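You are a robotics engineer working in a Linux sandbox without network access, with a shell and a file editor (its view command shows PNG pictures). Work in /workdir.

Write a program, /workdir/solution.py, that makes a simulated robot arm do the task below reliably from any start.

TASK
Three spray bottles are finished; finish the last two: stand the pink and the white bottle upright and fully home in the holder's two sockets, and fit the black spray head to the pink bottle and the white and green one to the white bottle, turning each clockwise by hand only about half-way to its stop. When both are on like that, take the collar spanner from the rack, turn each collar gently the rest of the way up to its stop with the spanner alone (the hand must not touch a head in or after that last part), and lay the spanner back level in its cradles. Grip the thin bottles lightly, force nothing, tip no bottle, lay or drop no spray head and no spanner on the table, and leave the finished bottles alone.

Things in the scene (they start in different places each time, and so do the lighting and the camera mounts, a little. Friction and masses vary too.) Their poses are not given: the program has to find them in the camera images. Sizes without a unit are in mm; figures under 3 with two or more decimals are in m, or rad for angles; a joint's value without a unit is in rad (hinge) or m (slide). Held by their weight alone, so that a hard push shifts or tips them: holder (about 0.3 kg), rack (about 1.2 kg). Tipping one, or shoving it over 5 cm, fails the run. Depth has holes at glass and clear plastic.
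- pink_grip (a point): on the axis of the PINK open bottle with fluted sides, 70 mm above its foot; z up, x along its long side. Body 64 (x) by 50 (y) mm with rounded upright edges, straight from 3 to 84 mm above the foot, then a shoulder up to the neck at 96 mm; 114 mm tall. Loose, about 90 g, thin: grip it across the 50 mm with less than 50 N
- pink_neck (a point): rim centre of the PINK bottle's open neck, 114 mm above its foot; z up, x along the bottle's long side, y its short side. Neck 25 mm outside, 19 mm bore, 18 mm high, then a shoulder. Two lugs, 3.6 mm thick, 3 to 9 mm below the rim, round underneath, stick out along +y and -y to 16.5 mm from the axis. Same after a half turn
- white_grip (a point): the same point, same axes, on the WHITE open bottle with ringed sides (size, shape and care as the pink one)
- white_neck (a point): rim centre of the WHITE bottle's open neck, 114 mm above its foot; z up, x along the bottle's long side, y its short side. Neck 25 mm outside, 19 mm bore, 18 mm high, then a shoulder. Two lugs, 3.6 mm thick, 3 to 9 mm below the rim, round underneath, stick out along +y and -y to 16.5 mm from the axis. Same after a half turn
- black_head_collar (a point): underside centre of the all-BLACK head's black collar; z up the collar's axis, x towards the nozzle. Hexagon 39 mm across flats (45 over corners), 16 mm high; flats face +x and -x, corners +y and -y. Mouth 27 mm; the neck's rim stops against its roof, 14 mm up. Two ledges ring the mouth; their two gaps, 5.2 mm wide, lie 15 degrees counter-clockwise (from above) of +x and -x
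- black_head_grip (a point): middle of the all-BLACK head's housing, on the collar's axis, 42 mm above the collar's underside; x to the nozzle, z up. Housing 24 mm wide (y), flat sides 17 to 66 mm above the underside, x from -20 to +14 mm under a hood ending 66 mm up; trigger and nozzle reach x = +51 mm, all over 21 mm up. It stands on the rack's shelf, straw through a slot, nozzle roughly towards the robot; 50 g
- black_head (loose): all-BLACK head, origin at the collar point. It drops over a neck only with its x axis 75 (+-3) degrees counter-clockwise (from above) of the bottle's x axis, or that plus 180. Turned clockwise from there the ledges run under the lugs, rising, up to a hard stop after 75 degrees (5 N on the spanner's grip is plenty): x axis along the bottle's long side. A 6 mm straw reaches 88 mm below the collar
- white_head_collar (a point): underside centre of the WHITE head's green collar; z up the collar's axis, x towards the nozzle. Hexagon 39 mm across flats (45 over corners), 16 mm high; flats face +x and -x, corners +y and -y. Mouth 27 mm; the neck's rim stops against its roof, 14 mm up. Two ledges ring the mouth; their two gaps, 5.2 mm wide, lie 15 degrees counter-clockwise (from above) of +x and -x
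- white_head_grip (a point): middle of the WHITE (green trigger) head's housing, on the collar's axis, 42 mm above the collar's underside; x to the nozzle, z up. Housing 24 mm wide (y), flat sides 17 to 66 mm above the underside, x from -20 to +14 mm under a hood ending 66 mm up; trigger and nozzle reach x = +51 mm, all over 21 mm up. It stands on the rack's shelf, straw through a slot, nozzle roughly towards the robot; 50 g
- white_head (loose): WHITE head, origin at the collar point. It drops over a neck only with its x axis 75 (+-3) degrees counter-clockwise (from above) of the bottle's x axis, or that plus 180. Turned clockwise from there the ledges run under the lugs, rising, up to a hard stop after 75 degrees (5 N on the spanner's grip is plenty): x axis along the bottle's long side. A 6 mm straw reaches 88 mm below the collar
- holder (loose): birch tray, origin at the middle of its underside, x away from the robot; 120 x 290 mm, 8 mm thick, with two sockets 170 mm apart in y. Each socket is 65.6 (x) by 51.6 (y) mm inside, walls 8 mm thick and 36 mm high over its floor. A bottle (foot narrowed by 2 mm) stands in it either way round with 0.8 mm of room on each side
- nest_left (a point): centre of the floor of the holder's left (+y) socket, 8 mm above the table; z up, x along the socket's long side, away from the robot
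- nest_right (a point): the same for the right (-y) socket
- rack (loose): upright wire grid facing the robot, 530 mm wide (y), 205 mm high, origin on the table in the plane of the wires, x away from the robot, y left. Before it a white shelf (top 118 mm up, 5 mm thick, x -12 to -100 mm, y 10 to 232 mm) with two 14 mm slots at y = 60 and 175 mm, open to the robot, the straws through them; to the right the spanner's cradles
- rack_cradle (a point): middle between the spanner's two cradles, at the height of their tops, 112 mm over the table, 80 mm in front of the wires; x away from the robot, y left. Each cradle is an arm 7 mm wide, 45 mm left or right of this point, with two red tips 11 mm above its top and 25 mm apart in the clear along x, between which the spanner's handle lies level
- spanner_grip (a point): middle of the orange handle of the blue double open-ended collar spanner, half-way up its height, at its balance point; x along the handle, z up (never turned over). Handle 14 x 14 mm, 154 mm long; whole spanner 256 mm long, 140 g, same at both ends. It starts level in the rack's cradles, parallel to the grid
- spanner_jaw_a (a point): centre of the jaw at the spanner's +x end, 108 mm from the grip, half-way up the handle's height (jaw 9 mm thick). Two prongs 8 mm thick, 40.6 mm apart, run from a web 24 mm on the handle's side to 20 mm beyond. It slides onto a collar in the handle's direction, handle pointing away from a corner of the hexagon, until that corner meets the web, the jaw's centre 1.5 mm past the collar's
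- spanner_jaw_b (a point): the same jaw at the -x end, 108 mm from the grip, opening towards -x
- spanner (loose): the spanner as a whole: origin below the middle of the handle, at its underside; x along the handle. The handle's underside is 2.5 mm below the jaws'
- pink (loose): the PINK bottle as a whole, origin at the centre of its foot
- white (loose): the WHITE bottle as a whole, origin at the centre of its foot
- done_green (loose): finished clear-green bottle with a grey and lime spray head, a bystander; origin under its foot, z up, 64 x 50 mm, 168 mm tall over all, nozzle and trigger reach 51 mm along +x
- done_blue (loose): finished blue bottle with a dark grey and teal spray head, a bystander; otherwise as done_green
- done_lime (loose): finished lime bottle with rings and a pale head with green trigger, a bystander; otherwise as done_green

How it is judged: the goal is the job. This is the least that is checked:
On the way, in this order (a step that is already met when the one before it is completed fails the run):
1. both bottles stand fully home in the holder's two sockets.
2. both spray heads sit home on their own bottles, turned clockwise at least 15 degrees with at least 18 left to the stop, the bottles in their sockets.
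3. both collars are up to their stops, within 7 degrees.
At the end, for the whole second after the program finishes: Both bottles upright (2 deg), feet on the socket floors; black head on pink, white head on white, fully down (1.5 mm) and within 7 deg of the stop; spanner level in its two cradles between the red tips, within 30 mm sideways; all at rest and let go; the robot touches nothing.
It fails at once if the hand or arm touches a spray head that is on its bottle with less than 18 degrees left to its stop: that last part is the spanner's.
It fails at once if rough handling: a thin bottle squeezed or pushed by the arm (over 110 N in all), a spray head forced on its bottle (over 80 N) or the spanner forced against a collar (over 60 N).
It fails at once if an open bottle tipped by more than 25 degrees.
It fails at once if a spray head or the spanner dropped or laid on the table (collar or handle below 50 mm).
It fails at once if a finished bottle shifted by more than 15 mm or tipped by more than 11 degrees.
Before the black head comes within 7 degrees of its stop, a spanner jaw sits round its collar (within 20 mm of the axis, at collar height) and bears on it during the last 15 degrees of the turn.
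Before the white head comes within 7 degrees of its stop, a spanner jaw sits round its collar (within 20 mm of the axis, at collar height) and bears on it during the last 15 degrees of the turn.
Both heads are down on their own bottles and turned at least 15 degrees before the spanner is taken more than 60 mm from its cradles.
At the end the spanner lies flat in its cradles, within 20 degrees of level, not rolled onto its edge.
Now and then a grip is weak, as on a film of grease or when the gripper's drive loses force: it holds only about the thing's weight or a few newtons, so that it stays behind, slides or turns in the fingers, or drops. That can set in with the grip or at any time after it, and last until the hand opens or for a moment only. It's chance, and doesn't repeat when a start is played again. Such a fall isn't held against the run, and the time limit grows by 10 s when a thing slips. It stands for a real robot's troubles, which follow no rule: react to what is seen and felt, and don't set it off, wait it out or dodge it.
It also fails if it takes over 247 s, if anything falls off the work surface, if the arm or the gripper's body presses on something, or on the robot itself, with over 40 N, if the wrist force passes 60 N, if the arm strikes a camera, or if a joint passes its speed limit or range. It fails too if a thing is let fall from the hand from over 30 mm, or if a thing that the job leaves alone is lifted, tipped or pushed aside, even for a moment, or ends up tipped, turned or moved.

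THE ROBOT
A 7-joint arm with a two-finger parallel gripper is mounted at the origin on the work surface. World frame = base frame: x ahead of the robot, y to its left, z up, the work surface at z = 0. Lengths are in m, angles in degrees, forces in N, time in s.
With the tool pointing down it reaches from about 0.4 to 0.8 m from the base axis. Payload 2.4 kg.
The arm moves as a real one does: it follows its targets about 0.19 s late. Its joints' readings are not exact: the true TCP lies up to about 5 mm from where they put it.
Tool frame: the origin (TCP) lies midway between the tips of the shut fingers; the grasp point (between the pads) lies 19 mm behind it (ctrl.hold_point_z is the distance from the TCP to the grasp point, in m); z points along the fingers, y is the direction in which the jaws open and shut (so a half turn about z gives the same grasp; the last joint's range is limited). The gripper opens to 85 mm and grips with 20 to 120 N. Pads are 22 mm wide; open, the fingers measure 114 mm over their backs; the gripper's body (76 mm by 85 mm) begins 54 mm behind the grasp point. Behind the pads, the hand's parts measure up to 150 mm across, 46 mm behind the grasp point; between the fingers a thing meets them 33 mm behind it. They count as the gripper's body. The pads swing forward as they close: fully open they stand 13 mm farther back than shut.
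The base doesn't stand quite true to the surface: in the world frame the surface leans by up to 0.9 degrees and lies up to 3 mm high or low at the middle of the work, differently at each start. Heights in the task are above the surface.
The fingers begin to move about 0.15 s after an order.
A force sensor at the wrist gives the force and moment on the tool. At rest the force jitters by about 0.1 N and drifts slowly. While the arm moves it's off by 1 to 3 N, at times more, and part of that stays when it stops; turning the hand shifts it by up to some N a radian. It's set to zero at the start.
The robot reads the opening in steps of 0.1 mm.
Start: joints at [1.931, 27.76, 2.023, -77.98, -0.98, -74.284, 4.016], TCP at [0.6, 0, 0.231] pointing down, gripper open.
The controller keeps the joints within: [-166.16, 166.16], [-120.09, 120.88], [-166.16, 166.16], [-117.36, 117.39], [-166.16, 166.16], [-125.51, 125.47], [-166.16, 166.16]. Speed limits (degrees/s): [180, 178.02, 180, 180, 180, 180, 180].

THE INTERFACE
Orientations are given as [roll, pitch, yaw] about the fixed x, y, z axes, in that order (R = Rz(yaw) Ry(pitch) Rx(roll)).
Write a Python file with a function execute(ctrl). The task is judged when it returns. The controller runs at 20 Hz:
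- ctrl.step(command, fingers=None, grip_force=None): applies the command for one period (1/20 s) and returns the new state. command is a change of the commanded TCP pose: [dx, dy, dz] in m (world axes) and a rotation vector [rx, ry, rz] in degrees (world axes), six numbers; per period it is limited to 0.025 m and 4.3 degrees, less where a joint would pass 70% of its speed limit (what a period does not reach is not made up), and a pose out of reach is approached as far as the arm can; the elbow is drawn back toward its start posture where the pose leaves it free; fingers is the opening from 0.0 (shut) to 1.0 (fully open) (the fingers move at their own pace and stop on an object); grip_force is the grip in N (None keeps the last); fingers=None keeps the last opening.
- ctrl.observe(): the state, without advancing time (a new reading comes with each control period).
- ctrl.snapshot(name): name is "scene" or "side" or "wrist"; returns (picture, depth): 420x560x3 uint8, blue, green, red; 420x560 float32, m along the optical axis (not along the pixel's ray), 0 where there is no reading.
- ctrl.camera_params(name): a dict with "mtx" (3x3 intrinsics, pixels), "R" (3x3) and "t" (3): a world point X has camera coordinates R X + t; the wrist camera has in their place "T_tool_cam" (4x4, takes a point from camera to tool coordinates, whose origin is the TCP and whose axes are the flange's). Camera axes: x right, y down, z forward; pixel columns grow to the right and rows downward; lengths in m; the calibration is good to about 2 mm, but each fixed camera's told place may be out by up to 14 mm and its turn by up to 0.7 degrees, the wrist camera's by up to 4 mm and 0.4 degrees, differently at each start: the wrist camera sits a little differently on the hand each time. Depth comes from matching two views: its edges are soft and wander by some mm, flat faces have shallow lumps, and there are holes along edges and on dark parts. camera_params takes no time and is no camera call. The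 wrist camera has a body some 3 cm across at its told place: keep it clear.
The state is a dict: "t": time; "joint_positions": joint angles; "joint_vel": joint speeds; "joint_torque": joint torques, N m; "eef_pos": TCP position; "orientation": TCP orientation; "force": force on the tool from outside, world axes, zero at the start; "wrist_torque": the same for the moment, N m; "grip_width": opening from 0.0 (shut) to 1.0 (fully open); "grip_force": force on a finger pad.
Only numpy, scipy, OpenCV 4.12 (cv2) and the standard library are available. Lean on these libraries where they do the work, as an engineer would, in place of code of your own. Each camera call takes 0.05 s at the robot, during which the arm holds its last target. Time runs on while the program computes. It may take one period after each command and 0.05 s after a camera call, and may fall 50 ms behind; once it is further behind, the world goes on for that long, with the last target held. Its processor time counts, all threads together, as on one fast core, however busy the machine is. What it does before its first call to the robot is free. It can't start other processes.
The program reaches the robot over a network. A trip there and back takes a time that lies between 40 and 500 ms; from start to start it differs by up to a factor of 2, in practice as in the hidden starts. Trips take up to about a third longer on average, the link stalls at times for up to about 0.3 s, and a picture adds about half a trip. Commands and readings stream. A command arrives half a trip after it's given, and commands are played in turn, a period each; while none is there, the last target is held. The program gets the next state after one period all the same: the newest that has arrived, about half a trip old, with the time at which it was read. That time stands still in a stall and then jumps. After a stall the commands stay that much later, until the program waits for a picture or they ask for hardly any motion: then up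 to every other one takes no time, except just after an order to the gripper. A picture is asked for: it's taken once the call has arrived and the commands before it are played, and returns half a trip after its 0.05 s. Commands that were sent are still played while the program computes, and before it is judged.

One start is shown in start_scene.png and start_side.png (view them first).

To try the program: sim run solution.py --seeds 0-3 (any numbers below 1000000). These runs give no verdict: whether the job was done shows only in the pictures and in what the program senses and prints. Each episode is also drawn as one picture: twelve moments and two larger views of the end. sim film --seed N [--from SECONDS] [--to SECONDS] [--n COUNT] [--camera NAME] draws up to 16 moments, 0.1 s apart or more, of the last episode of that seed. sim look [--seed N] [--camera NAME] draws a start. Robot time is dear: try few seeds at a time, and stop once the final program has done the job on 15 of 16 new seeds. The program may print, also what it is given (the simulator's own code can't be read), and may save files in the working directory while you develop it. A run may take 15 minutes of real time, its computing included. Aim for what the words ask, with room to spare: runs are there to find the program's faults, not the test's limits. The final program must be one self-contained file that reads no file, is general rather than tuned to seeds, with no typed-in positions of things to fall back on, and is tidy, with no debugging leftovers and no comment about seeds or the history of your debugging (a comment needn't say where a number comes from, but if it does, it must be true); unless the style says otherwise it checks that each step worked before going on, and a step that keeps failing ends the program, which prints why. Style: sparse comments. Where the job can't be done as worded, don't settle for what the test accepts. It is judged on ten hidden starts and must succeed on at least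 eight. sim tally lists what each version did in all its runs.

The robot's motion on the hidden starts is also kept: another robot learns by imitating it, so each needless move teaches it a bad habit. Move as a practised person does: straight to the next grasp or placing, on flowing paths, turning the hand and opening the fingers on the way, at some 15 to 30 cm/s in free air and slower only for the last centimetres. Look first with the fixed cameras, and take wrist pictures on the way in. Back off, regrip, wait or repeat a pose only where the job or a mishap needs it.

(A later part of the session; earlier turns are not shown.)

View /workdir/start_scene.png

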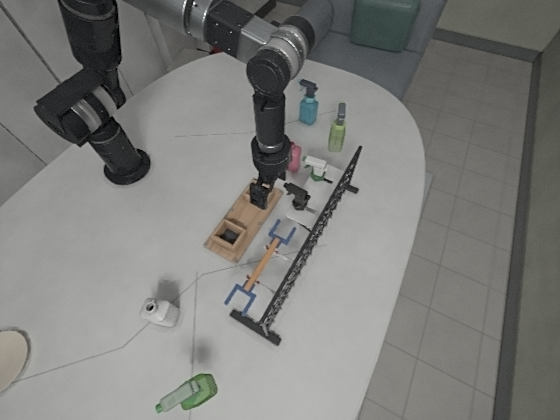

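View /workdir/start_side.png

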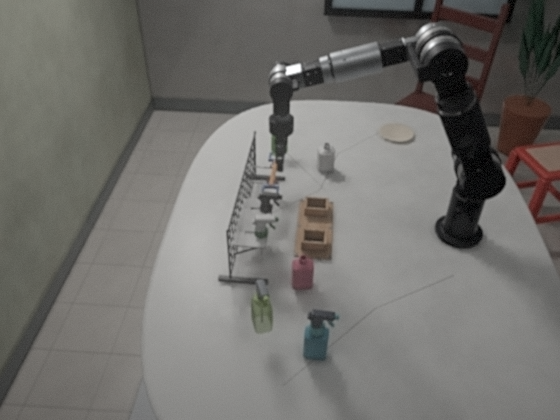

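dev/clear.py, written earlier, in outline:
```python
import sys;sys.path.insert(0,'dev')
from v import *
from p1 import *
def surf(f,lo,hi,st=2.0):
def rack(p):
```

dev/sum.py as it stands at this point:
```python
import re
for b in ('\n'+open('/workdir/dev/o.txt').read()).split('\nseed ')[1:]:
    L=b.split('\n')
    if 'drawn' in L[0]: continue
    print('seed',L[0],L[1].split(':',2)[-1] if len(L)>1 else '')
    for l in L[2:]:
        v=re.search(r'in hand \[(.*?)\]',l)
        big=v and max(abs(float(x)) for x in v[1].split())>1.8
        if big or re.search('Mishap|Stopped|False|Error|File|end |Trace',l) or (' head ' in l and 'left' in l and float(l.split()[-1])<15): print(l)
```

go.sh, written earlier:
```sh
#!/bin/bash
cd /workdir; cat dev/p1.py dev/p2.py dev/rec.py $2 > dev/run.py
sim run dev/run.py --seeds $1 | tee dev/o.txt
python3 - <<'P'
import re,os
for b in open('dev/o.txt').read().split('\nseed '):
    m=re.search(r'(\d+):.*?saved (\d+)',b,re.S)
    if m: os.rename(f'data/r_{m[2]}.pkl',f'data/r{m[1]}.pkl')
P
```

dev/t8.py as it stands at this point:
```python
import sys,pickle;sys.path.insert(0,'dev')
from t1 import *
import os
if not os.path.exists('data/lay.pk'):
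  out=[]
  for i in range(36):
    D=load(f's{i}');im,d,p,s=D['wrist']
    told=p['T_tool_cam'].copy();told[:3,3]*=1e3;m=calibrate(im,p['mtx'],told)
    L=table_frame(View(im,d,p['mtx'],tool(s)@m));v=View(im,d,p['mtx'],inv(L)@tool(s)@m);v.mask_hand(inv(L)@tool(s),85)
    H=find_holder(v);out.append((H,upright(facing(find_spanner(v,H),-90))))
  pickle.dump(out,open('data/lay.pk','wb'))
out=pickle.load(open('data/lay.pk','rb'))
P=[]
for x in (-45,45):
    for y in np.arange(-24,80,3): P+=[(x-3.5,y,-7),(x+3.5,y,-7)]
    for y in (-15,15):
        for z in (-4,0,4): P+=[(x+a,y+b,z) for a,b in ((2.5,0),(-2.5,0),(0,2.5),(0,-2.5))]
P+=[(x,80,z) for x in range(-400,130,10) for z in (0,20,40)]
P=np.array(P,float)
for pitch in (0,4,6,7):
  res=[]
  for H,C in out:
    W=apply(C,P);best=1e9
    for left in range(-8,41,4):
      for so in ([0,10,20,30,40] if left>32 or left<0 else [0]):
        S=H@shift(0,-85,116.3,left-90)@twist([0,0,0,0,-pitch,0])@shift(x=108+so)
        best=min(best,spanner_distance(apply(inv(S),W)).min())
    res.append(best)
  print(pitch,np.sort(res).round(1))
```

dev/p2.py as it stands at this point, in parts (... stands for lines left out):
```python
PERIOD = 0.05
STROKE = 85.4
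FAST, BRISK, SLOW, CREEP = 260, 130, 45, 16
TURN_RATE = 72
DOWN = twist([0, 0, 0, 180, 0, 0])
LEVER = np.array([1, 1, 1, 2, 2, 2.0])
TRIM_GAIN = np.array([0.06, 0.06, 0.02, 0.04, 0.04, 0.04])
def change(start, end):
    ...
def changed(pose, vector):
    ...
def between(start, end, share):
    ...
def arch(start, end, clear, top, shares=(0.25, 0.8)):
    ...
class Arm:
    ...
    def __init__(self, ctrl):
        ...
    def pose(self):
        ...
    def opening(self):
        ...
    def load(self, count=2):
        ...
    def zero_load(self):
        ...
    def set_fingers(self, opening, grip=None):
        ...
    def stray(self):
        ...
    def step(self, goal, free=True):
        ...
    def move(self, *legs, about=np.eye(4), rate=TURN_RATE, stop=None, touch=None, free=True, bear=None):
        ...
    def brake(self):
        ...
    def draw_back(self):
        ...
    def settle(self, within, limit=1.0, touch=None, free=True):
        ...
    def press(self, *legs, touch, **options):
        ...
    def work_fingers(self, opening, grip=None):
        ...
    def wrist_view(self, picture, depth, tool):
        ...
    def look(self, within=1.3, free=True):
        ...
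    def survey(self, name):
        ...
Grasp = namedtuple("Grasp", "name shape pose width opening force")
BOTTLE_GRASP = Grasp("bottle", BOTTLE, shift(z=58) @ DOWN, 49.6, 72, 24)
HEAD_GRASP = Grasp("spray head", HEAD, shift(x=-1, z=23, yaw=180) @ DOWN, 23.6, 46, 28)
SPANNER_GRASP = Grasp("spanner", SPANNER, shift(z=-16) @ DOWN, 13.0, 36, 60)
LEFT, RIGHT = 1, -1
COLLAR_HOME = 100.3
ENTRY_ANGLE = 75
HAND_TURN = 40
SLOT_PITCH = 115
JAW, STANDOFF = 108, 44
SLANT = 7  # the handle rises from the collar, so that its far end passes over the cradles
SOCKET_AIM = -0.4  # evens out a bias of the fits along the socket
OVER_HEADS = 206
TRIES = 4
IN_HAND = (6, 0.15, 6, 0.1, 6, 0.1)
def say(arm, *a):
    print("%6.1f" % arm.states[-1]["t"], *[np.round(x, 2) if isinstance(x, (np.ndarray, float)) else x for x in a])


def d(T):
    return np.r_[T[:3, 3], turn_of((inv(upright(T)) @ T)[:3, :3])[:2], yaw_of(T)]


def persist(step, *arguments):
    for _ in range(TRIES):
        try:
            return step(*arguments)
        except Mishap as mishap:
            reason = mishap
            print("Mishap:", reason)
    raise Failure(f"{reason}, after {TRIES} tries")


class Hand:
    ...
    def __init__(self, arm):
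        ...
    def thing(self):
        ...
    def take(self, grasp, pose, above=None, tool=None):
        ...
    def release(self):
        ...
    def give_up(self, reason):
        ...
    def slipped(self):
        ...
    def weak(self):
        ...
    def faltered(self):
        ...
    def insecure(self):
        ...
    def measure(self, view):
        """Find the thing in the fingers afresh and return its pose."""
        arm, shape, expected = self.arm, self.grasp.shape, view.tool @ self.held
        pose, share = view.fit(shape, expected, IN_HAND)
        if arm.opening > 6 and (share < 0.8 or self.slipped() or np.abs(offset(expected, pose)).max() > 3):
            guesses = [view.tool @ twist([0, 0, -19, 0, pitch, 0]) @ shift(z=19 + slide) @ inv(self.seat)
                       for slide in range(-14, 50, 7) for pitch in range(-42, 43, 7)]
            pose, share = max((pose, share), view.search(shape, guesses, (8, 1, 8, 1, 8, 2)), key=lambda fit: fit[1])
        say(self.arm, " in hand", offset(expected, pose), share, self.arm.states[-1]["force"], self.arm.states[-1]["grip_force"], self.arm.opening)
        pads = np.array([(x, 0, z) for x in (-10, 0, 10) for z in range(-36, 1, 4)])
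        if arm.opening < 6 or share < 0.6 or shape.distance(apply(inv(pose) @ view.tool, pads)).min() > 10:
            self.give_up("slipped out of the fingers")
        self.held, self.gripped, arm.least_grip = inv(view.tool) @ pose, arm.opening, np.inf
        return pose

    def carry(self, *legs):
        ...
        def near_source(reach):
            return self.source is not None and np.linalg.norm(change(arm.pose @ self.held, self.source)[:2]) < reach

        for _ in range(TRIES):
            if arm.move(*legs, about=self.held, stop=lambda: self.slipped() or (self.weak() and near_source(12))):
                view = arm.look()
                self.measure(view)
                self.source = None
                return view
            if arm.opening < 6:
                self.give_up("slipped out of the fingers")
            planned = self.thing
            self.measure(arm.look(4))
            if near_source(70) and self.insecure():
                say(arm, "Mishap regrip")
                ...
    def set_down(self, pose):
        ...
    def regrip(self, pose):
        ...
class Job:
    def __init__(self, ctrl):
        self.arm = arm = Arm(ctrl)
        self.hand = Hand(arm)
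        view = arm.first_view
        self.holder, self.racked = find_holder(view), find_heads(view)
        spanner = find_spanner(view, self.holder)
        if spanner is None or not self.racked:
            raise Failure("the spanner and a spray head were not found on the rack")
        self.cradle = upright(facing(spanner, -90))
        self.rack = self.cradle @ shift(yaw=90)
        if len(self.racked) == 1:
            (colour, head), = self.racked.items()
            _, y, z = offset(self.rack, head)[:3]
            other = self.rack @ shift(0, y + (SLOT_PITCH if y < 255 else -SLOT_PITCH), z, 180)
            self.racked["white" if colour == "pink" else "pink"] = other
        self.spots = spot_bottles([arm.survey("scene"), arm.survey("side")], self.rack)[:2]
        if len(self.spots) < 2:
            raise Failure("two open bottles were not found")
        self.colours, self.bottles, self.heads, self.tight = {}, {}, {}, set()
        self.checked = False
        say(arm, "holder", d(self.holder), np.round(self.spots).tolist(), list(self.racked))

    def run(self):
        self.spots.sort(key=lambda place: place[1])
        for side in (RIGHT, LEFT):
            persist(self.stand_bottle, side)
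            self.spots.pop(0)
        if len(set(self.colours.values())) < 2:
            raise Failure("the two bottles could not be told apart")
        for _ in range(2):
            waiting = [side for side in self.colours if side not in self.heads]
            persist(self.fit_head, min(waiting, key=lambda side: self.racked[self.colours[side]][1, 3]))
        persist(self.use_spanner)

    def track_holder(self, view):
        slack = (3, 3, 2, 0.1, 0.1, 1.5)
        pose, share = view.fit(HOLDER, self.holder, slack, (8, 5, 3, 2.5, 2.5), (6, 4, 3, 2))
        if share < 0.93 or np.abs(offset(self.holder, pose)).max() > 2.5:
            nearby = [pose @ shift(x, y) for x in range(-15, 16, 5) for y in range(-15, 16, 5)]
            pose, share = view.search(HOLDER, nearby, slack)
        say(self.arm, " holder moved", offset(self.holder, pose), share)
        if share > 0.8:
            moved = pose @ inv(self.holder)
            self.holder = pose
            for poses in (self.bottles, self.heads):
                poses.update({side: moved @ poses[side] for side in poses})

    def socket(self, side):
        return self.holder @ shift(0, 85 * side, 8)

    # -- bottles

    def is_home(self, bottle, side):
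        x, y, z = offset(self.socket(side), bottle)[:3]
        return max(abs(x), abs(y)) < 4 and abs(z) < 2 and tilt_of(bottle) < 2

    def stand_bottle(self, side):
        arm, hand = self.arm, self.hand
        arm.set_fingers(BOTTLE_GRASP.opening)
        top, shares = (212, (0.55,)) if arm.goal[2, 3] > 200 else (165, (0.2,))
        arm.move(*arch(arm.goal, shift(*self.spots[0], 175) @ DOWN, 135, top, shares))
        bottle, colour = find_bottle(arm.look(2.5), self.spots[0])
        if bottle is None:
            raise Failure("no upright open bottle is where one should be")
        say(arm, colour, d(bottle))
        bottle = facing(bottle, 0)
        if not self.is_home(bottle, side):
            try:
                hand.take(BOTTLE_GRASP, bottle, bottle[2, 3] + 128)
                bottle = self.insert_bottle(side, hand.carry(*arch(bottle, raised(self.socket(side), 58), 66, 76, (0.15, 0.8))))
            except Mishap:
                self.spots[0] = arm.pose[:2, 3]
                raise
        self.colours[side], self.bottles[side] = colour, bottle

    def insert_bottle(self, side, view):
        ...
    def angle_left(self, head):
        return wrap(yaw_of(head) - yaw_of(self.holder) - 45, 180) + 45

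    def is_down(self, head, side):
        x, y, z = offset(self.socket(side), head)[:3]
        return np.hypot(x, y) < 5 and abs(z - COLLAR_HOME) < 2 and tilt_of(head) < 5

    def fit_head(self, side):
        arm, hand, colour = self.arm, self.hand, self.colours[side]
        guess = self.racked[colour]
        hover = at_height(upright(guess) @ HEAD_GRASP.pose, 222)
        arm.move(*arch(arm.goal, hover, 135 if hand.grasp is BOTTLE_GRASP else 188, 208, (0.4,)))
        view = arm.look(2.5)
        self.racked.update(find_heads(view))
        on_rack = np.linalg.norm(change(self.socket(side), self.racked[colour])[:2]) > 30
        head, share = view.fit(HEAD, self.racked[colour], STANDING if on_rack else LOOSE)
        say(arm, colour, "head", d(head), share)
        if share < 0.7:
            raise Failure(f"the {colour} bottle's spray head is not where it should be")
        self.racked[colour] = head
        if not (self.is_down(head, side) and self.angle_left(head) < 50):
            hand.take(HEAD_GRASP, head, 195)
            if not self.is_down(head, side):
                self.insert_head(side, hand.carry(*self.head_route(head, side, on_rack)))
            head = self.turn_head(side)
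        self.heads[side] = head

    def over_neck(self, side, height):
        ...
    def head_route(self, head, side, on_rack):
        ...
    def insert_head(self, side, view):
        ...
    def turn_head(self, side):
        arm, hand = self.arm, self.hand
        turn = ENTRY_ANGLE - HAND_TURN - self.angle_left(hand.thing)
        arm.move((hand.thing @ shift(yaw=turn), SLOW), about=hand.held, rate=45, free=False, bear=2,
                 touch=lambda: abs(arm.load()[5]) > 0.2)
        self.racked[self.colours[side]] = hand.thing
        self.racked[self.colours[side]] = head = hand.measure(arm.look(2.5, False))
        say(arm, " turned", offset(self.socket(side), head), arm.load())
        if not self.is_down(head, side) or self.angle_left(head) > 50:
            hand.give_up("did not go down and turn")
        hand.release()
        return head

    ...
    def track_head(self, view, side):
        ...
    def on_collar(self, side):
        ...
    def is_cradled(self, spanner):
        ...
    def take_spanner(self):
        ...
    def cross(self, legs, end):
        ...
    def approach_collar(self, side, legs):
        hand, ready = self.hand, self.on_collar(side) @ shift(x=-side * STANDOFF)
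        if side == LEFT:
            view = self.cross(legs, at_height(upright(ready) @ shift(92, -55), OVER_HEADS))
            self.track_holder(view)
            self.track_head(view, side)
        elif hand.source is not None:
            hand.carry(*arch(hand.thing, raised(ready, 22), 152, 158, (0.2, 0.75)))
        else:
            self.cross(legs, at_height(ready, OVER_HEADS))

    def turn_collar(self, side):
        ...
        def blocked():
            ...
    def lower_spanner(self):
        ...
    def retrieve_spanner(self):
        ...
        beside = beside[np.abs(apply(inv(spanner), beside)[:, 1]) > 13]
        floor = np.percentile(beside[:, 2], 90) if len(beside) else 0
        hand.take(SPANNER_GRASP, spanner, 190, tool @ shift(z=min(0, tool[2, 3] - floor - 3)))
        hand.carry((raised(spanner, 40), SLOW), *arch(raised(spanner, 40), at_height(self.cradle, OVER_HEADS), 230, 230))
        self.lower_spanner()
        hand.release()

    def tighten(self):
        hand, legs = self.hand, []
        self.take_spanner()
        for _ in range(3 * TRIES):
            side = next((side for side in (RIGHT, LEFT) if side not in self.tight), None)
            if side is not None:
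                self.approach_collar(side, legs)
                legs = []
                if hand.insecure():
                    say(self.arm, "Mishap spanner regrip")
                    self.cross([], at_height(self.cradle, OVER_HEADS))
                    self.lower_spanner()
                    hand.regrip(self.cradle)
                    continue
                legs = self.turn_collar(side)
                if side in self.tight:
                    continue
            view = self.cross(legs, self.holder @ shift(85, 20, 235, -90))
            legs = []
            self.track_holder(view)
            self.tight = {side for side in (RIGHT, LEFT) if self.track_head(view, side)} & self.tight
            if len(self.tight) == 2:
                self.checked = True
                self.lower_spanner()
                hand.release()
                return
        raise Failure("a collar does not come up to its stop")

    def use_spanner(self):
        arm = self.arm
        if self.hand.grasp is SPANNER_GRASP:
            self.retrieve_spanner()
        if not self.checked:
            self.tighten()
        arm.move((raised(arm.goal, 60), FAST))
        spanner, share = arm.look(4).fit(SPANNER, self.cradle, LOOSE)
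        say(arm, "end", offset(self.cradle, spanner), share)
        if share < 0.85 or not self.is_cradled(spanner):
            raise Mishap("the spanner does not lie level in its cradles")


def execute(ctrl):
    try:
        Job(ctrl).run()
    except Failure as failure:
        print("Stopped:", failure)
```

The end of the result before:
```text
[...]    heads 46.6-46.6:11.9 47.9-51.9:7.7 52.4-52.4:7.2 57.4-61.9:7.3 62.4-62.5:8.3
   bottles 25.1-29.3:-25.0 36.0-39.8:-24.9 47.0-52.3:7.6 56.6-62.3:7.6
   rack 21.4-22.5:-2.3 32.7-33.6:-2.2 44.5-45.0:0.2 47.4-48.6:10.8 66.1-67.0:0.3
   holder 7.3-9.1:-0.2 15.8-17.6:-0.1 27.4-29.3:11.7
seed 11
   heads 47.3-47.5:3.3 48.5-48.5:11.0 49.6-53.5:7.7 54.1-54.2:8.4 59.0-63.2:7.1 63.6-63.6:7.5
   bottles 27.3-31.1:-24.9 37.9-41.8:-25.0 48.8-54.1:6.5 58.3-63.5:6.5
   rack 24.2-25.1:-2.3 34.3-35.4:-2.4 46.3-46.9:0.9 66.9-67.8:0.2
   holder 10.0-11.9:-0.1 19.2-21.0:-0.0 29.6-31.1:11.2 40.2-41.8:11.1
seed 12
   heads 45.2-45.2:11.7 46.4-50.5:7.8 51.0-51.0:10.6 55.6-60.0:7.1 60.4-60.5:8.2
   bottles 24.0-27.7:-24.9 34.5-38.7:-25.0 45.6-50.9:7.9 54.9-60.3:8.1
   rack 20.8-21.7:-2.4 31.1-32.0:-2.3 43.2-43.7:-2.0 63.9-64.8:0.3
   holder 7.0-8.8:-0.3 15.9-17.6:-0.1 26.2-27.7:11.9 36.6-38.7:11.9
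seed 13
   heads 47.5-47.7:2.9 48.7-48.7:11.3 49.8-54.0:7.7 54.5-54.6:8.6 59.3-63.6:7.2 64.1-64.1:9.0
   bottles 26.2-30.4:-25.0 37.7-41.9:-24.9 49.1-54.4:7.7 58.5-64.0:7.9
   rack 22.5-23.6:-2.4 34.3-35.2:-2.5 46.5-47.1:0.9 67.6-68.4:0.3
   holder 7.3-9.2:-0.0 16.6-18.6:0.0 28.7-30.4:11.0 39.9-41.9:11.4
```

```bash
cd /workdir && cat > dev/t11.py <<'E'
import sys,pickle;sys.path.insert(0,'dev');sys.argv=sys.argv[:1]
from clear import *
exec(open('dev/p2.py').read())
lay=pickle.load(open('data/lay.pk','rb'))
class Fake(Arm):
    def __init__(s,g): s.goal=g;s.x=g;s.out=[]
    def step(s,g,free=True): s.goal=g;s.x=between(s.x,g,0.4);s.out.append(s.x)
def test(route,left):
    res=[]
    for H,C in lay:
        head=H@shift(0,-85,108.3,180+left);on=facing(head@shift(z=7.7,yaw=90),-70)@twist([0,0,0,0,-7,0])@shift(x=JAW);ready=on@shift(x=STANDOFF)
        a=Fake(C);a.move(*route(C,ready));[a.step(a.goal) for _ in range(6)];a.move((raised(ready,8),200),(ready,BRISK),(on@shift(x=22),34))
        dh=min(head_distance((q:=apply(inv(head)@T,SP))[q[:,2]>17.5]).min() for T in a.out if T[2,3]>133)
        dr=min(rack(apply(inv(C@shift(yaw=90))@T,SP)).min() for T in a.out if np.linalg.norm(T[:2,3]-C[:2,3])>5)
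        res.append((dh,dr,len(a.out)))
    r=np.sort(res,axis=0);print(left,r[:6,0].round(1),r[:6,1].round(1),r[-1,2])
def old(C,ready): return arch(C,raised(ready,22),152,158,(0.2,0.75))
def new(C,ready):
    via=upright(ready)@shift(x=JAW+4,yaw=0.7*wrap(yaw_of(C)-yaw_of(ready)))@shift(x=-JAW)
    return [(at_height(C,150),FAST),(at_height(via,158),FAST),(raised(ready,22),FAST)]
def new2(C,ready):
    via=upright(ready)@shift(x=JAW,yaw=0.65*wrap(yaw_of(C)-yaw_of(ready)))@shift(x=8-JAW)
    return [(at_height(C,156),FAST),(at_height(via,160),FAST),(raised(ready,22),FAST)]
for r in (old,new,new2):
    for left in (33,36,42): test(r,left)
E
python3 dev/t11.py
```

```text
33 [0.4 0.7 0.8 1.1 1.1 1.7] [9.7 9.7 9.8 9.8 9.8 9.9] 48.0
36 [1.1 1.4 2.  2.2 2.6 2.6] [9.4 9.7 9.7 9.8 9.8 9.9] 49.0
42 [3.2 3.9 4.3 4.4 4.5 5.1] [ 1.5  9.7  9.7  9.8 10.3 10.6] 50.0
33 [11.4 11.4 11.4 11.4 11.4 11.4] [8.5 8.7 8.7 8.8 8.8 8.8] 52.0
36 [11.4 11.4 11.4 11.4 11.4 11.4] [8.6 8.8 8.9 8.9 8.9 8.9] 52.0
42 [11.4 11.4 11.4 11.4 11.4 11.4] [-1.9  6.1  7.   7.8  8.4  8.8] 51.0
33 [11.4 11.4 11.4 11.4 11.4 11.4] [14.1 15.9 16.  16.1 16.2 16.2] 52.0
36 [11.4 11.4 11.4 11.4 11.4 11.4] [ 9.4 13.4 14.6 15.9 16.1 16.2] 52.0
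42 [11.4 11.4 11.4 11.4 11.4 11.4] [-2.   6.6  7.4  8.3  8.9  9.8] 51.0
```

```bash
cd /workdir && python3 - <<'E'
p2=open('/workdir/dev/p2.py').read()
def rep(a,b):
    global p2
    assert p2.count(a)==1,(p2.count(a),a)
    p2=p2.replace(a,b)
rep("""            hand.carry(*arch(hand.thing, raised(ready, 22), 152, 158, (0.2, 0.75)))
""","""            swing = wrap(yaw_of(hand.thing) - yaw_of(ready))
            via = upright(ready) @ shift(x=JAW, yaw=0.65 * swing) @ shift(x=8 - JAW)
            hand.carry((at_height(hand.thing, 156), FAST), (at_height(via, 160), FAST), (raised(ready, 22), FAST))
""")
open('/workdir/dev/p2.py','w').write(p2)
E
cat dev/ev.py; python3 dev/ev.py 2 3 4 5 6 7 8 9 10 11 12 13; python3 dev/v.py 10 12.5 20
```

View /workdir/tmp.png

```text
import sys;sys.path.insert(0,'dev')
from v import *
for n in sys.argv[1:]:
    D=load('r'+n);t0=None;base=None;last=None
    for g,s,st,f in D['log']:
        if f is not None: t0=st['t'] if f==0 else None;base=None
        gf=st['grip_force'];w=st['grip_width']*85.4
        if t0 is not None:
            if base is None:
                if gf>1 and st['t']>t0+.3: base=last=(gf,w);print(n,'grip at %.2f: %.1f N %.1f'%(st['t'],gf,w)) if gf<19 else None
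            elif abs(gf-last[0])>.15*base[0] or abs(w-last[1])>1:
                M=inv(D['level'])@tool(st);print(n,'  +%.2f t=%.2f: %.1f N (of %.0f) w %.1f z %.1f'%(st['t']-t0,st['t'],gf,base[0],w,M[2,3]),st['force']);last=(gf,w)
2 grip at 4.03: 1.5 N 50.4
2   +0.43 t=4.08: 35.9 N (of 2) w 49.5 z 59.2 [ 0.38  0.12 10.61]
2   +0.77 t=4.42: 34.4 N (of 2) w 49.5 z 59.5 [-0.14 -0.11 -1.74]
2   +0.40 t=13.16: 34.9 N (of 30) w 49.5 z 57.1 [0.22 0.06 0.37]
2 grip at 32.72: 1.5 N 24.0
2   +0.42 t=32.77: 44.4 N (of 2) w 23.5 z 140.0 [-0.79  0.16  3.04]
2   +0.47 t=32.82: 44.7 N (of 2) w 23.5 z 140.0 [-1.43 -0.25  5.48]
2   +0.77 t=33.12: 44.1 N (of 2) w 23.5 z 140.0 [-0.19 -0.17 -0.08]
2   +6.31 t=38.66: 44.4 N (of 2) w 23.5 z 130.5 [-0.36  0.6   3.22]
2   +6.45 t=38.80: 44.8 N (of 2) w 23.5 z 130.4 [-0.05  1.07  6.16]
2   +7.71 t=40.06: 44.5 N (of 2) w 23.5 z 130.4 [-0.19  0.11  1.75]
4   +1.45 t=5.17: 15.7 N (of 36) w 49.7 z 126.4 [ 0.54 -0.25 -0.86]
4   +1.51 t=5.22: 10.1 N (of 36) w 49.8 z 130.5 [ 0.73 -0.36 -1.65]
4   +1.60 t=5.32: 41.1 N (of 36) w 49.2 z 133.3 [ 0.21  0.1  -0.48]
4   +0.59 t=21.22: 18.4 N (of 45) w 23.9 z 140.6 [ 0.32 -0.28  1.87]
4   +0.65 t=21.27: 2.5 N (of 45) w 24.0 z 140.5 [-0.05  0.35 -0.17]
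5 grip at 13.88: 1.2 N 50.4
5   +0.39 t=13.91: 28.0 N (of 1) w 49.6 z 56.1 [-0.1   0.42  7.39]
5   +0.45 t=13.97: 26.9 N (of 1) w 49.6 z 56.1 [ 0.08 -0.25  0.91]
5   +0.48 t=14.00: 27.2 N (of 1) w 49.6 z 56.1 [-0.86 -0.53  3.31]
5   +0.69 t=14.21: 26.7 N (of 1) w 49.6 z 56.1 [-0.11 -0.12 -0.62]
5   +1.10 t=33.86: 7.3 N (of 31) w 23.9 z 185.7 [-0.85 -0.97 -1.22]
5   +1.18 t=33.94: 34.9 N (of 31) w 23.6 z 203.3 [ 0.37 -1.27 -0.22]
5   +0.42 t=45.77: 59.7 N (of 46) w 12.9 z 103.1 [ 0.13 -0.69 -0.93]
5   +0.62 t=45.97: 38.2 N (of 46) w 13.3 z 103.1 [ 0.42 -0.51 -1.13]
5   +0.65 t=46.00: 30.0 N (of 46) w 13.4 z 103.1 [ 0.53 -0.53 -1.59]
5   +0.59 t=49.15: 45.5 N (of 60) w 13.2 z 103.2 [ 1.21 -0.53 -0.75]
5   +0.64 t=49.20: 7.5 N (of 60) w 13.9 z 103.1 [ 0.95 -0.65  0.65]
5   +1.05 t=49.61: 0.0 N (of 60) w 8.0 z 130.1 [ 1.1  -0.4   0.55]
5   +1.09 t=49.65: 0.0 N (of 60) w 1.5 z 132.0 [ 0.51 -0.03  0.53]
6 grip at 44.31: 1.5 N 14.0
6   +0.52 t=44.36: 69.2 N (of 1) w 12.7 z 102.0 [ 0.48 -0.99 -2.14]
6   +0.57 t=44.41: 69.6 N (of 1) w 12.7 z 102.0 [ 0.67 -0.83  0.32]
6   +1.42 t=45.26: 69.4 N (of 1) w 12.7 z 141.6 [ 1.24 -2.32 -0.71]
7   +0.40 t=46.51: 59.4 N (of 47) w 12.9 z 102.9 [-0.37 -0.82 -1.27]
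Traceback (most recent call last):
  File "/workdir/dev/ev.py", line 5, in <module>
    for g,s,st,f in D['log']:
        ^^^^^^^^
ValueError: too many values to unpack (expected 4)
```

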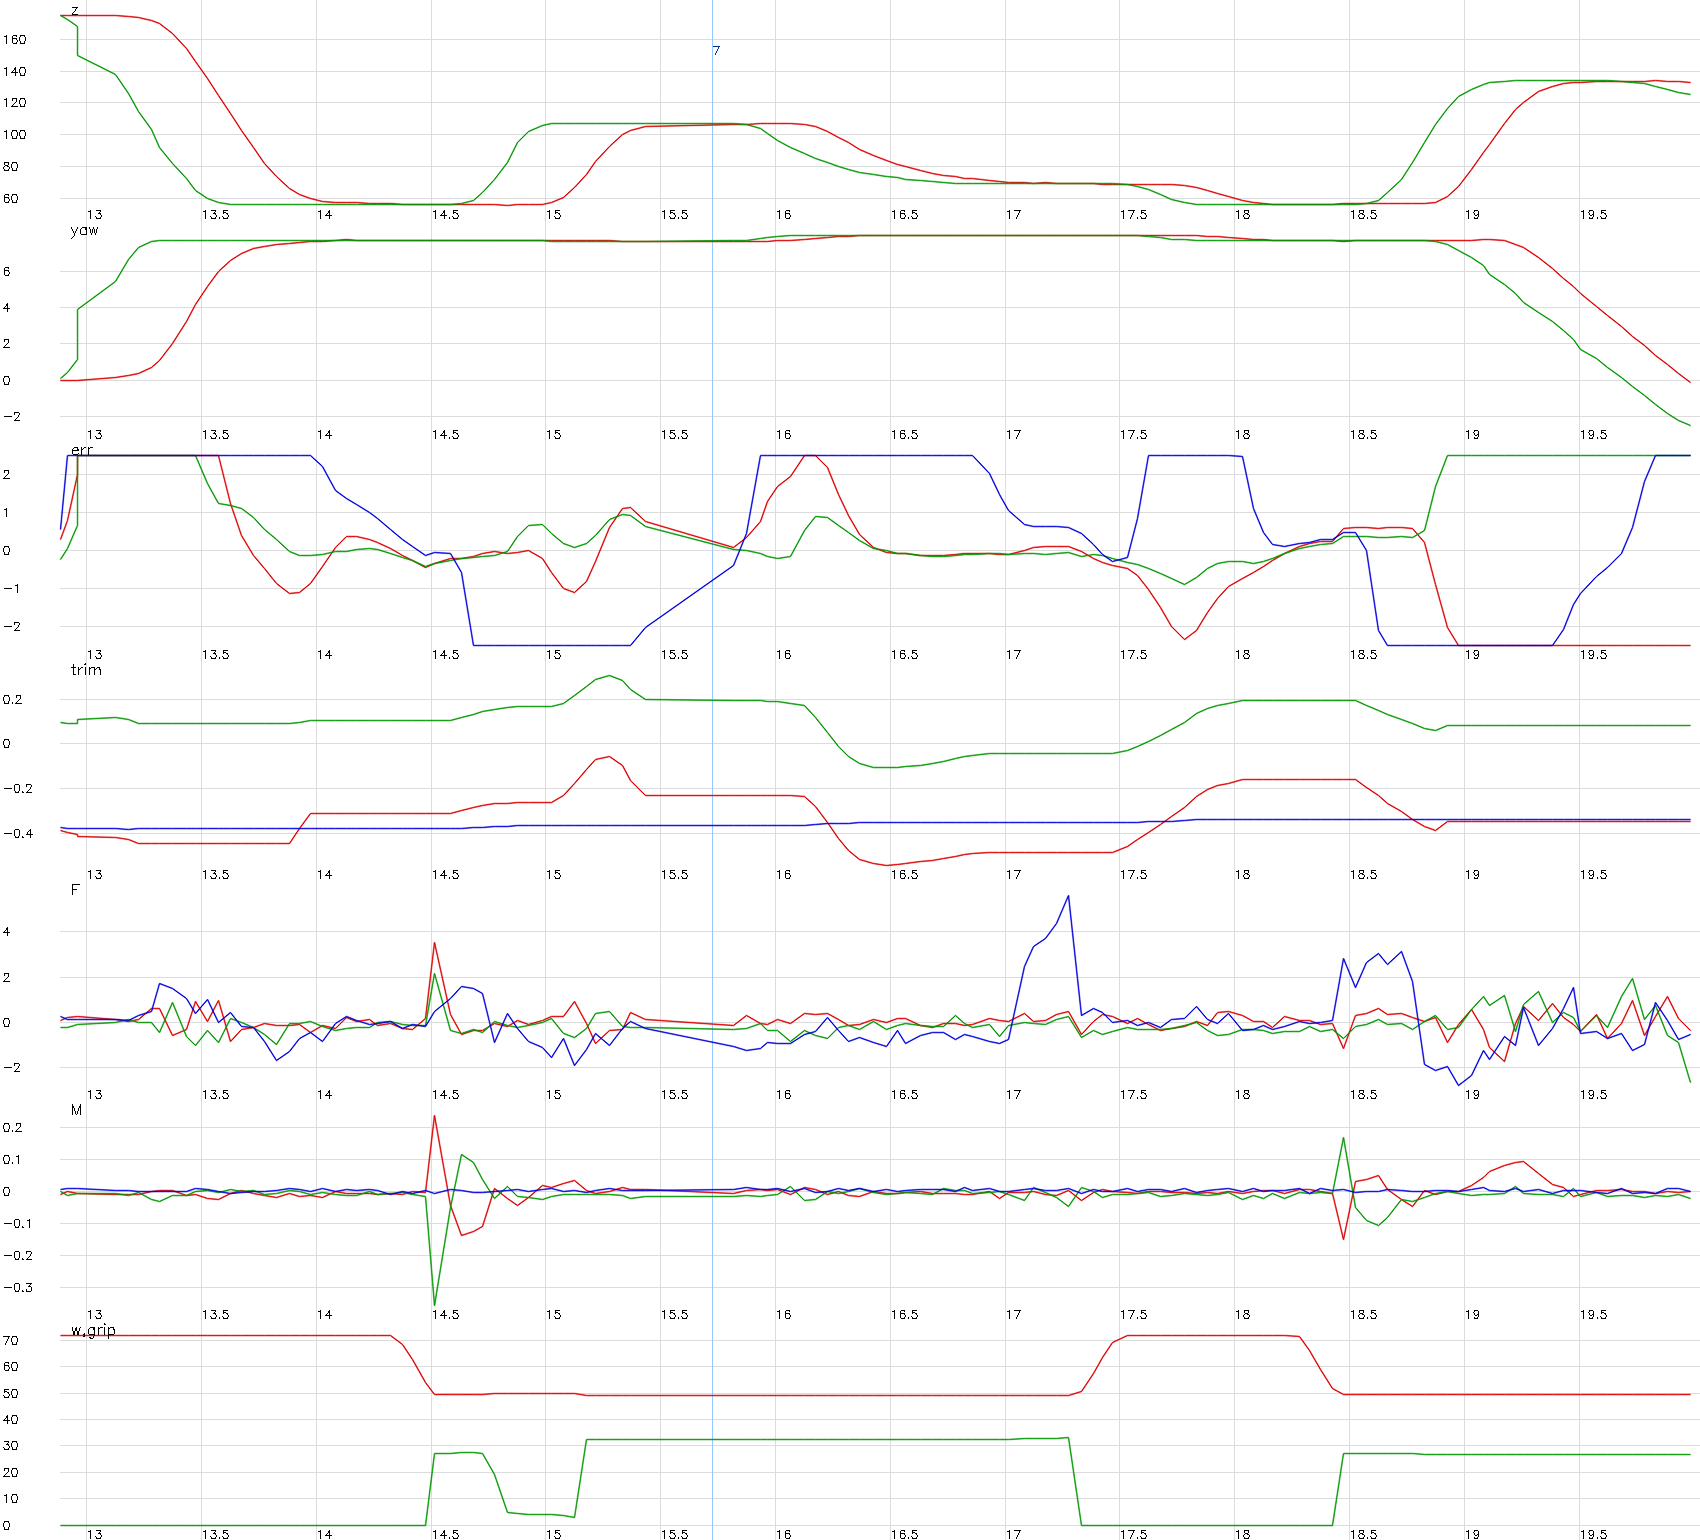

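```bash
cd /workdir && sed -i 's/for g,s,st,f in D/for g,s,st,f,*_ in D/' dev/ev.py && python3 - <<'E'
p2=open('/workdir/dev/p2.py').read()
def rep(a,b,n=1):
    global p2
    assert p2.count(a)==n,(p2.count(a),a)
    p2=p2.replace(a,b)
rep("""            nearby = [pose @ shift(x, y) for x in range(-15, 16, 5) for y in range(-15, 16, 5)]
            pose, share = view.search(HOLDER, nearby, slack)
""","""            nearby = [pose @ shift(x, y) for x in range(-20, 21, 5) for y in range(-30, 31, 5)]
            pose, share = best_fit((pose, share), view.search(HOLDER, nearby, slack))
""")
rep("        if share > 0.8:\n            moved","        if share > 0.86:\n            moved")
rep("""max((pose, share), view.search(shape, guesses, (8, 1, 8, 1, 8, 2)), key=lambda fit: fit[1])""","""best_fit((pose, share), view.search(shape, guesses, (8, 1, 8, 1, 8, 2)))""")
rep("""def persist(step""","""def best_fit(*fits):
    return max(fits, key=lambda fit: fit[1])


def persist(step""")
rep("""        self.spots = spot_bottles([arm.survey("scene"), arm.survey("side")], self.rack)[:2]
""","""        self.spots, self.vacant = self.survey_bottles()[:2], []
""")
rep("""    def is_home(self, bottle, side):""","""    def survey_bottles(self):
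        return spot_bottles([self.arm.survey("scene"), self.arm.survey("side")], self.rack)

    def seek_bottle(self):
        \"\"\"Ask the fixed cameras for a bottle that is not where it was thought to be.\"\"\"
        self.vacant.append(self.spots[0])
        known = np.array([*self.vacant, *self.spots[1:], *(pose[:2, 3] for pose in self.bottles.values())])
        for place in self.survey_bottles():
            if np.linalg.norm(known - place, axis=1).min() > 50:
                return place
        raise Failure("an open bottle has fallen over or cannot be seen")

    def is_home(self, bottle, side):""")
rep("""            raise Failure("no upright open bottle is where one should be")
""","""            self.spots[0] = self.seek_bottle()
            raise Mishap("a bottle was not where it was expected")
""")
rep("""    def fit_head(self, side):""","""    def is_half_turned(self, head, side):
        return self.is_down(head, side) and self.angle_left(head) < ENTRY_ANGLE - HAND_TURN + 6

    def fit_head(self, side):""")
rep("if not (self.is_down(head, side) and self.angle_left(head) < 50):","if not self.is_half_turned(head, side):")
rep("if not self.is_down(head, side) or self.angle_left(head) > 50:","if not self.is_half_turned(head, side):")
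a=p2.index("    def tighten(self):"); b=p2.index("def execute")
p2=p2[:a]+'''    def tighten(self):
        hand, legs = self.hand, []
        self.take_spanner()
        for _ in range(2 * TRIES):
            side = LEFT if RIGHT in self.tight else RIGHT
            self.approach_collar(side, legs)
            if hand.insecure():
                print("Mishap: the spanner has shifted or is held weakly")
                self.cross([], at_height(self.cradle, OVER_HEADS))
                self.lower_spanner()
                hand.regrip(self.cradle)
                legs = []
                continue
            legs = self.turn_collar(side)
            if side not in self.tight or len(self.tight) == 2:
                self.inspect(legs)
                legs = []
                if self.checked:
                    break
        else:
            self.inspect(legs)
        self.lower_spanner()
        hand.release()

    def inspect(self, legs):
        """Measure both heads on the way to the cradles."""
        view = self.cross(legs, self.holder @ shift(85, 20, 235, -90))
        self.track_holder(view)
        self.tight = {side for side in (RIGHT, LEFT) if self.track_head(view, side)} & self.tight
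        self.checked = len(self.tight) == 2

    def use_spanner(self):
        arm = self.arm
        if self.hand.grasp is SPANNER_GRASP:
            self.retrieve_spanner()
        if not self.checked:
            self.tighten()
        arm.move((raised(arm.goal, 60), FAST))
        spanner, share = arm.look(4).fit(SPANNER, self.cradle, LOOSE)
        say(arm, "end", offset(self.cradle, spanner), share)
        if share < 0.85 or not self.is_cradled(spanner):
            raise Mishap("the spanner does not lie level in its cradles")
        if not self.checked:
            raise Failure("a collar does not come up to its stop")


'''+p2[b:]
rep("""        persist(self.use_spanner)
""","""        persist(self.use_spanner)
        print("Done. Degrees left to the stop:",
              {self.colours[side]: round(float(self.angle_left(head)), 1) for side, head in self.heads.items()})
""")
rep('''say(arm, "Mishap regrip")''','''print(f"Mishap: the grip on the {self.grasp.name} gave way")''')
open('/workdir/dev/p2.py','w').write(p2)
E
sed -n '/def approach_collar/,/def lower_spanner/p' dev/p2.py; dev/go.sh 14-19 > /dev/null; python3 dev/sum.py;  python3 dev/clear.py 14 15 16 17 18 19 | grep -E "seed|heads|rack"; python3 dev/ev.py 14 15 16 17 18 19
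```

```text
    def approach_collar(self, side, legs):
        hand, ready = self.hand, self.on_collar(side) @ shift(x=-side * STANDOFF)
        if side == LEFT:
            view = self.cross(legs, at_height(upright(ready) @ shift(92, -55), OVER_HEADS))
            self.track_holder(view)
            self.track_head(view, side)
        elif hand.source is not None:
            swing = wrap(yaw_of(hand.thing) - yaw_of(ready))
            via = upright(ready) @ shift(x=JAW, yaw=0.65 * swing) @ shift(x=8 - JAW)
            hand.carry((at_height(hand.thing, 156), FAST), (at_height(via, 160), FAST), (raised(ready, 22), FAST))
        else:
            self.cross(legs, at_height(ready, OVER_HEADS))

    def turn_collar(self, side):
        """Slide a jaw onto the collar and turn it to its stop; return the legs that lead off it."""
        arm, hand = self.arm, self.hand
        head, on = self.heads[side], self.on_collar(side)
        ready = on @ shift(x=-side * STANDOFF)

        def blocked():
            return np.linalg.norm(arm.load()[:3]) > 5 or hand.slipped()

        arm.zero_load()
        over = [(at_height(upright(ready) @ shift(x=-side * 12), 200), FAST)] if hand.thing[2, 3] > 190 else []
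        ok = arm.press(*over, (raised(ready, 8), 200), (ready, BRISK),
                       (on @ shift(x=-side * 22), 34), (on, 38), about=hand.held, touch=blocked)
        say(arm, " on", ok, arm.load())
        if not ok:
            return [(at_height(ready, max(ready[2, 3], hand.thing[2, 3])), SLOW)]
        axis, left = hand.held @ inv(on) @ head, self.angle_left(head)
        ok = arm.press((head @ shift(yaw=-left), SLOW), (head @ shift(yaw=-left - 8), SLOW), about=axis, rate=(24, 8),
                  touch=lambda: blocked() or arm.load()[5] > 0.25)
        say(arm, " turned", ok, left, offset(head, arm.pose @ axis), arm.load())
        self.heads[side] = head @ shift(yaw=-left)
        self.tight.add(side)
        on = arm.goal @ axis @ shift(yaw=4) @ inv(axis) @ hand.held
        # Drawn off a little to the tightening side, a prong cannot turn the collar back.
        return [(on, 25), (on @ shift(-side * 12, side * 1.8), 60), (on @ shift(-side * 34, side * 1.8), 75),
                (raised(on @ shift(-side * 52, side * 1.8), 10), BRISK)]

    def lower_spanner(self):
seed 14: ran (70.79 s, 0.21 s of it while the program computed)  7.71, 'joint_speed': 0.47}
      65.6  head -1 [ 1.61  0.25 -0.14 -0.19 -0.09 -1.63] 0.98 7662 left -1.63
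      65.6  head 1 [-0.87  0.37  0.24 -0.39  0.19 -0.14] 0.97 4695 left -0.14
      69.2 end [ 1.05  0.6   0.1   0.16  0.17 -0.18] 0.98
seed 15: ran (69.61 s, 0.19 s of it while the program computed)  10.49, 'joint_speed': 0.46}
       5.2  in hand [-0.96  0.23 -4.84  0.13 -0.16 -0.38] 0.98 [ 0.06 -0.16 -1.06] 33.38 49.39
      16.8  in hand [ 1.2   0.01 -2.55 -0.01  0.11 -0.01] 0.99 [ 0.11 -0.01 -0.52] 33.47 49.39
      64.5  head -1 [ 0.56 -1.2  -0.25 -0.12 -0.14 -0.65] 0.98 7894 left -0.65
      64.5  head 1 [-1.47  0.2   0.24 -0.19  0.02  0.01] 0.98 4885 left 0.01
      68.1 end [0.95 0.06 0.14 0.22 0.17 0.05] 0.97
seed 16: ran (69.63 s, 0.2 s of it while the program computed)  15.64, 'joint_speed': 0.47}
      37.9  down False [ 0.07 -0.02  1.06  0.01 -0.01  0.01] [-2.08  0.22 12.27 -0.04  0.48 -0.02]
      39.9  in hand [-0.63  0.   -2.23  0.01  0.78  0.  ] 0.99 [ 0.16  0.43 -0.56] 35.13 23.65
      64.4  head -1 [ 0.76 -0.64 -0.23 -0.24 -0.02 -0.71] 0.98 7507 left -0.71
      64.4  head 1 [-0.86  1.19  0.47 -0.13  0.01 -0.38] 0.97 4887 left -0.38
      68.1 end [ 1.96  0.46 -0.01  0.09  0.17 -0.09] 0.97
seed 17: ran (67.38 s, 0.24 s of it while the program computed)  14.56, 'joint_speed': 0.48}
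      62.6  head -1 [ 0.94  0.19 -0.16 -0.14 -0.11 -0.91] 0.99 7822 left -0.91
      62.6  head 1 [-1.16  0.83  0.39 -0.25  0.06 -0.41] 0.96 4438 left -0.41
      65.9 end [ 1.65  0.58  0.2  -0.06  0.11 -0.31] 0.97
seed 18: ran (72.71 s, 0.29 s of it while the program computed)  7.22, 'joint_speed': 0.48}
    Mishap: the grip on the spray head gave way
      36.7  in hand [-1.7   0.12 -5.43  0.72  1.79 -0.66] 0.99 [-0.23 -0.24 -0.36] 34.77 23.65
      67.2  head -1 [-0.56 -0.37 -0.07 -0.07 -0.11 -0.7 ] 0.99 7743 left -0.7
      67.2  head 1 [ 0.94 -1.02  0.16 -0.26  0.09  0.34] 0.97 5080 left 0.34
      71.2 end [ 1.07  0.92  0.4   0.25  0.08 -0.09] 0.97
seed 19: ran (72.78 s, 0.3 s of it while the program computed)  18.89, 'joint_speed': 0.47}
      24.1  in hand [-2.19 -0.11 -6.52  0.1   2.58  0.6 ] 0.99 [-0.16 -0.08 -0.85] 35.01 23.65
      45.2  in hand [ -1.47  -0.05 -21.07   0.     0.02   0.03] 0.98 [-0.28 -0.35 -0.45] 4.72 13.75
    Mishap: the grip on the spanner gave way
      67.7  head -1 [ 0.51  0.98 -0.23 -0.14 -0.01  0.11] 0.98 7696 left 0.11
      67.7  head 1 [-0.7  -0.33  0.14 -0.21  0.05  0.24] 0.97 4879 left 0.25
      71.3 end [ 1.39  0.98  0.03 -0.02 -0.09 -0.77] 0.97
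seed 14
   heads 48.6-48.6:10.7 49.7-53.5:7.6 54.0-54.1:7.2 58.9-63.2:7.3 63.6-63.7:8.3
   rack 22.4-23.3:-2.4 33.9-34.9:-2.4 46.2-46.8:-0.5 67.1-68.0:0.3
seed 15
   heads 47.9-47.9:10.2 49.0-52.8:7.8 53.4-53.4:9.2 58.0-62.3:7.1 62.8-62.8:8.2
   rack 22.5-23.4:-2.3 33.2-34.2:-2.4 45.6-46.2:1.9 66.1-67.0:0.2
seed 16
   heads 47.3-47.4:10.2 48.5-52.3:7.6 52.8-52.9:8.7 57.7-62.0:7.2 62.5-62.5:8.4
   rack 21.8-22.6:-2.1 32.6-33.5:-2.5 44.9-45.7:1.0 66.1-67.0:0.2
seed 17
   heads 44.8-44.8:10.7 45.9-50.1:7.6 50.6-50.7:7.9 55.5-60.0:7.3 60.5-60.5:9.8
   rack 20.5-21.4:-2.3 30.8-31.7:-2.1 42.5-43.1:-0.2 64.0-64.9:0.4
seed 18
   heads 50.3-50.3:10.9 51.4-55.2:7.8 55.7-55.7:8.1 60.4-64.9:7.2 65.3-65.3:9.0
   rack 21.3-22.2:-2.4 31.7-36.5:-2.5 48.0-48.5:-1.0 68.9-69.9:0.4
seed 19
   heads 51.3-55.4:7.6 55.9-56.0:9.9 60.6-65.1:7.1 65.6-65.6:9.0
   rack 21.6-22.5:-2.3 32.6-33.6:-2.5 44.4-48.5:0.9 69.2-70.1:0.3
15   +0.90 t=4.50: 14.0 N (of 26) w 49.7 z 79.3 [ 0.27 -0.3  -1.89]
15   +1.01 t=4.61: 33.3 N (of 26) w 49.4 z 102.0 [-0.58 -0.57 -0.51]
15   +1.20 t=15.47: 11.6 N (of 27) w 49.8 z 123.2 [-0.55  0.94  1.53]
15   +1.23 t=15.50: 7.6 N (of 27) w 49.8 z 126.6 [-0.47  1.18  0.63]
15   +1.35 t=15.62: 33.4 N (of 27) w 49.4 z 132.1 [-0.15  1.86 -0.11]
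15 grip at 33.19: 1.0 N 24.0
15   +0.40 t=33.23: 31.9 N (of 1) w 23.6 z 139.8 [-0.38  0.25  5.92]
15   +0.71 t=33.54: 31.2 N (of 1) w 23.6 z 139.9 [-0.19  0.1   1.94]
15   +0.74 t=33.58: 31.0 N (of 1) w 23.6 z 140.0 [-0.04  0.15 -0.47]
15   +7.38 t=40.21: 31.1 N (of 1) w 23.6 z 129.8 [-0.89  0.31  1.27]
16   +2.10 t=6.02: 19.8 N (of 27) w 49.7 z 126.5 [ 0.19  1.05 -1.57]
16   +3.11 t=35.27: 19.6 N (of 32) w 23.8 z 265.4 [ 0.27  0.59 -0.07]
16   +3.17 t=35.33: 4.4 N (of 32) w 24.0 z 265.5 [ 0.4   0.47 -0.16]
16   +3.21 t=35.38: 34.9 N (of 32) w 23.6 z 265.6 [ 0.31  0.37 -0.55]
18   +0.80 t=32.12: 9.2 N (of 31) w 23.9 z 140.6 [ 0.53  0.39 -0.72]
18   +0.94 t=36.14: 11.5 N (of 31) w 23.9 z 170.2 [0.93 1.3  0.26]
18   +0.99 t=36.19: 5.1 N (of 31) w 24.0 z 179.9 [ 0.68  0.65 -0.6 ]
18   +1.05 t=36.25: 34.7 N (of 31) w 23.6 z 191.8 [ 1.21  0.05 -0.59]
19   +1.10 t=22.31: 4.9 N (of 31) w 24.0 z 196.4 [ 0.66  1.3  -1.31]
19   +1.20 t=22.41: 34.8 N (of 31) w 23.6 z 216.5 [ 0.82 -1.17 -0.11]
19 grip at 44.34: 1.8 N 14.0
19   +0.42 t=44.40: 59.7 N (of 2) w 12.9 z 102.5 [-0.38 -0.48 -0.9 ]
19   +0.61 t=44.59: 25.2 N (of 2) w 13.5 z 102.4 [ 0.08 -0.49 -1.36]
19   +0.65 t=44.63: 6.8 N (of 2) w 13.9 z 102.4 [-0.08 -0.11  0.27]
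19   +0.69 t=44.67: 5.3 N (of 2) w 13.9 z 102.5 [-0.2   0.09 -0.32]
19   +0.76 t=44.74: 4.8 N (of 2) w 13.9 z 103.6 [ 0.58 -0.01 -0.51]
19   +0.82 t=44.80: 4.4 N (of 2) w 13.9 z 106.2 [ 0.53 -0.63 -0.66]
19   +0.87 t=44.85: 3.9 N (of 2) w 13.9 z 110.0 [ 0.43 -0.89 -0.54]
19   +0.91 t=44.89: 3.4 N (of 2) w 13.9 z 113.9 [-0.26 -0.54 -0.28]
19   +0.97 t=44.95: 2.8 N (of 2) w 13.9 z 119.0 [ 0.09 -0.61  1.09]
19   +1.02 t=45.00: 4.1 N (of 2) w 13.9 z 121.9 [ 0.73 -0.13  0.48]
19   +1.29 t=45.27: 4.7 N (of 2) w 13.8 z 124.6 [-0.05 -0.22 -0.48]
19   +1.63 t=45.62: 0.0 N (of 2) w 8.7 z 127.9 [-0.01 -0.47 -0.71]
19   +1.70 t=45.68: 0.0 N (of 2) w 0.3 z 131.5 [ 0.12  0.14 -0.57]
19   +2.34 t=46.33: 4.1 N (of 2) w 0.0 z 126.6 [-0.73  0.84  8.97]
19   +2.40 t=46.38: 7.8 N (of 2) w 0.0 z 126.5 [-2.43  1.62 15.55]
19   +0.41 t=47.98: 60.0 N (of 46) w 12.9 z 102.3 [-1.27  0.18  4.42]
```

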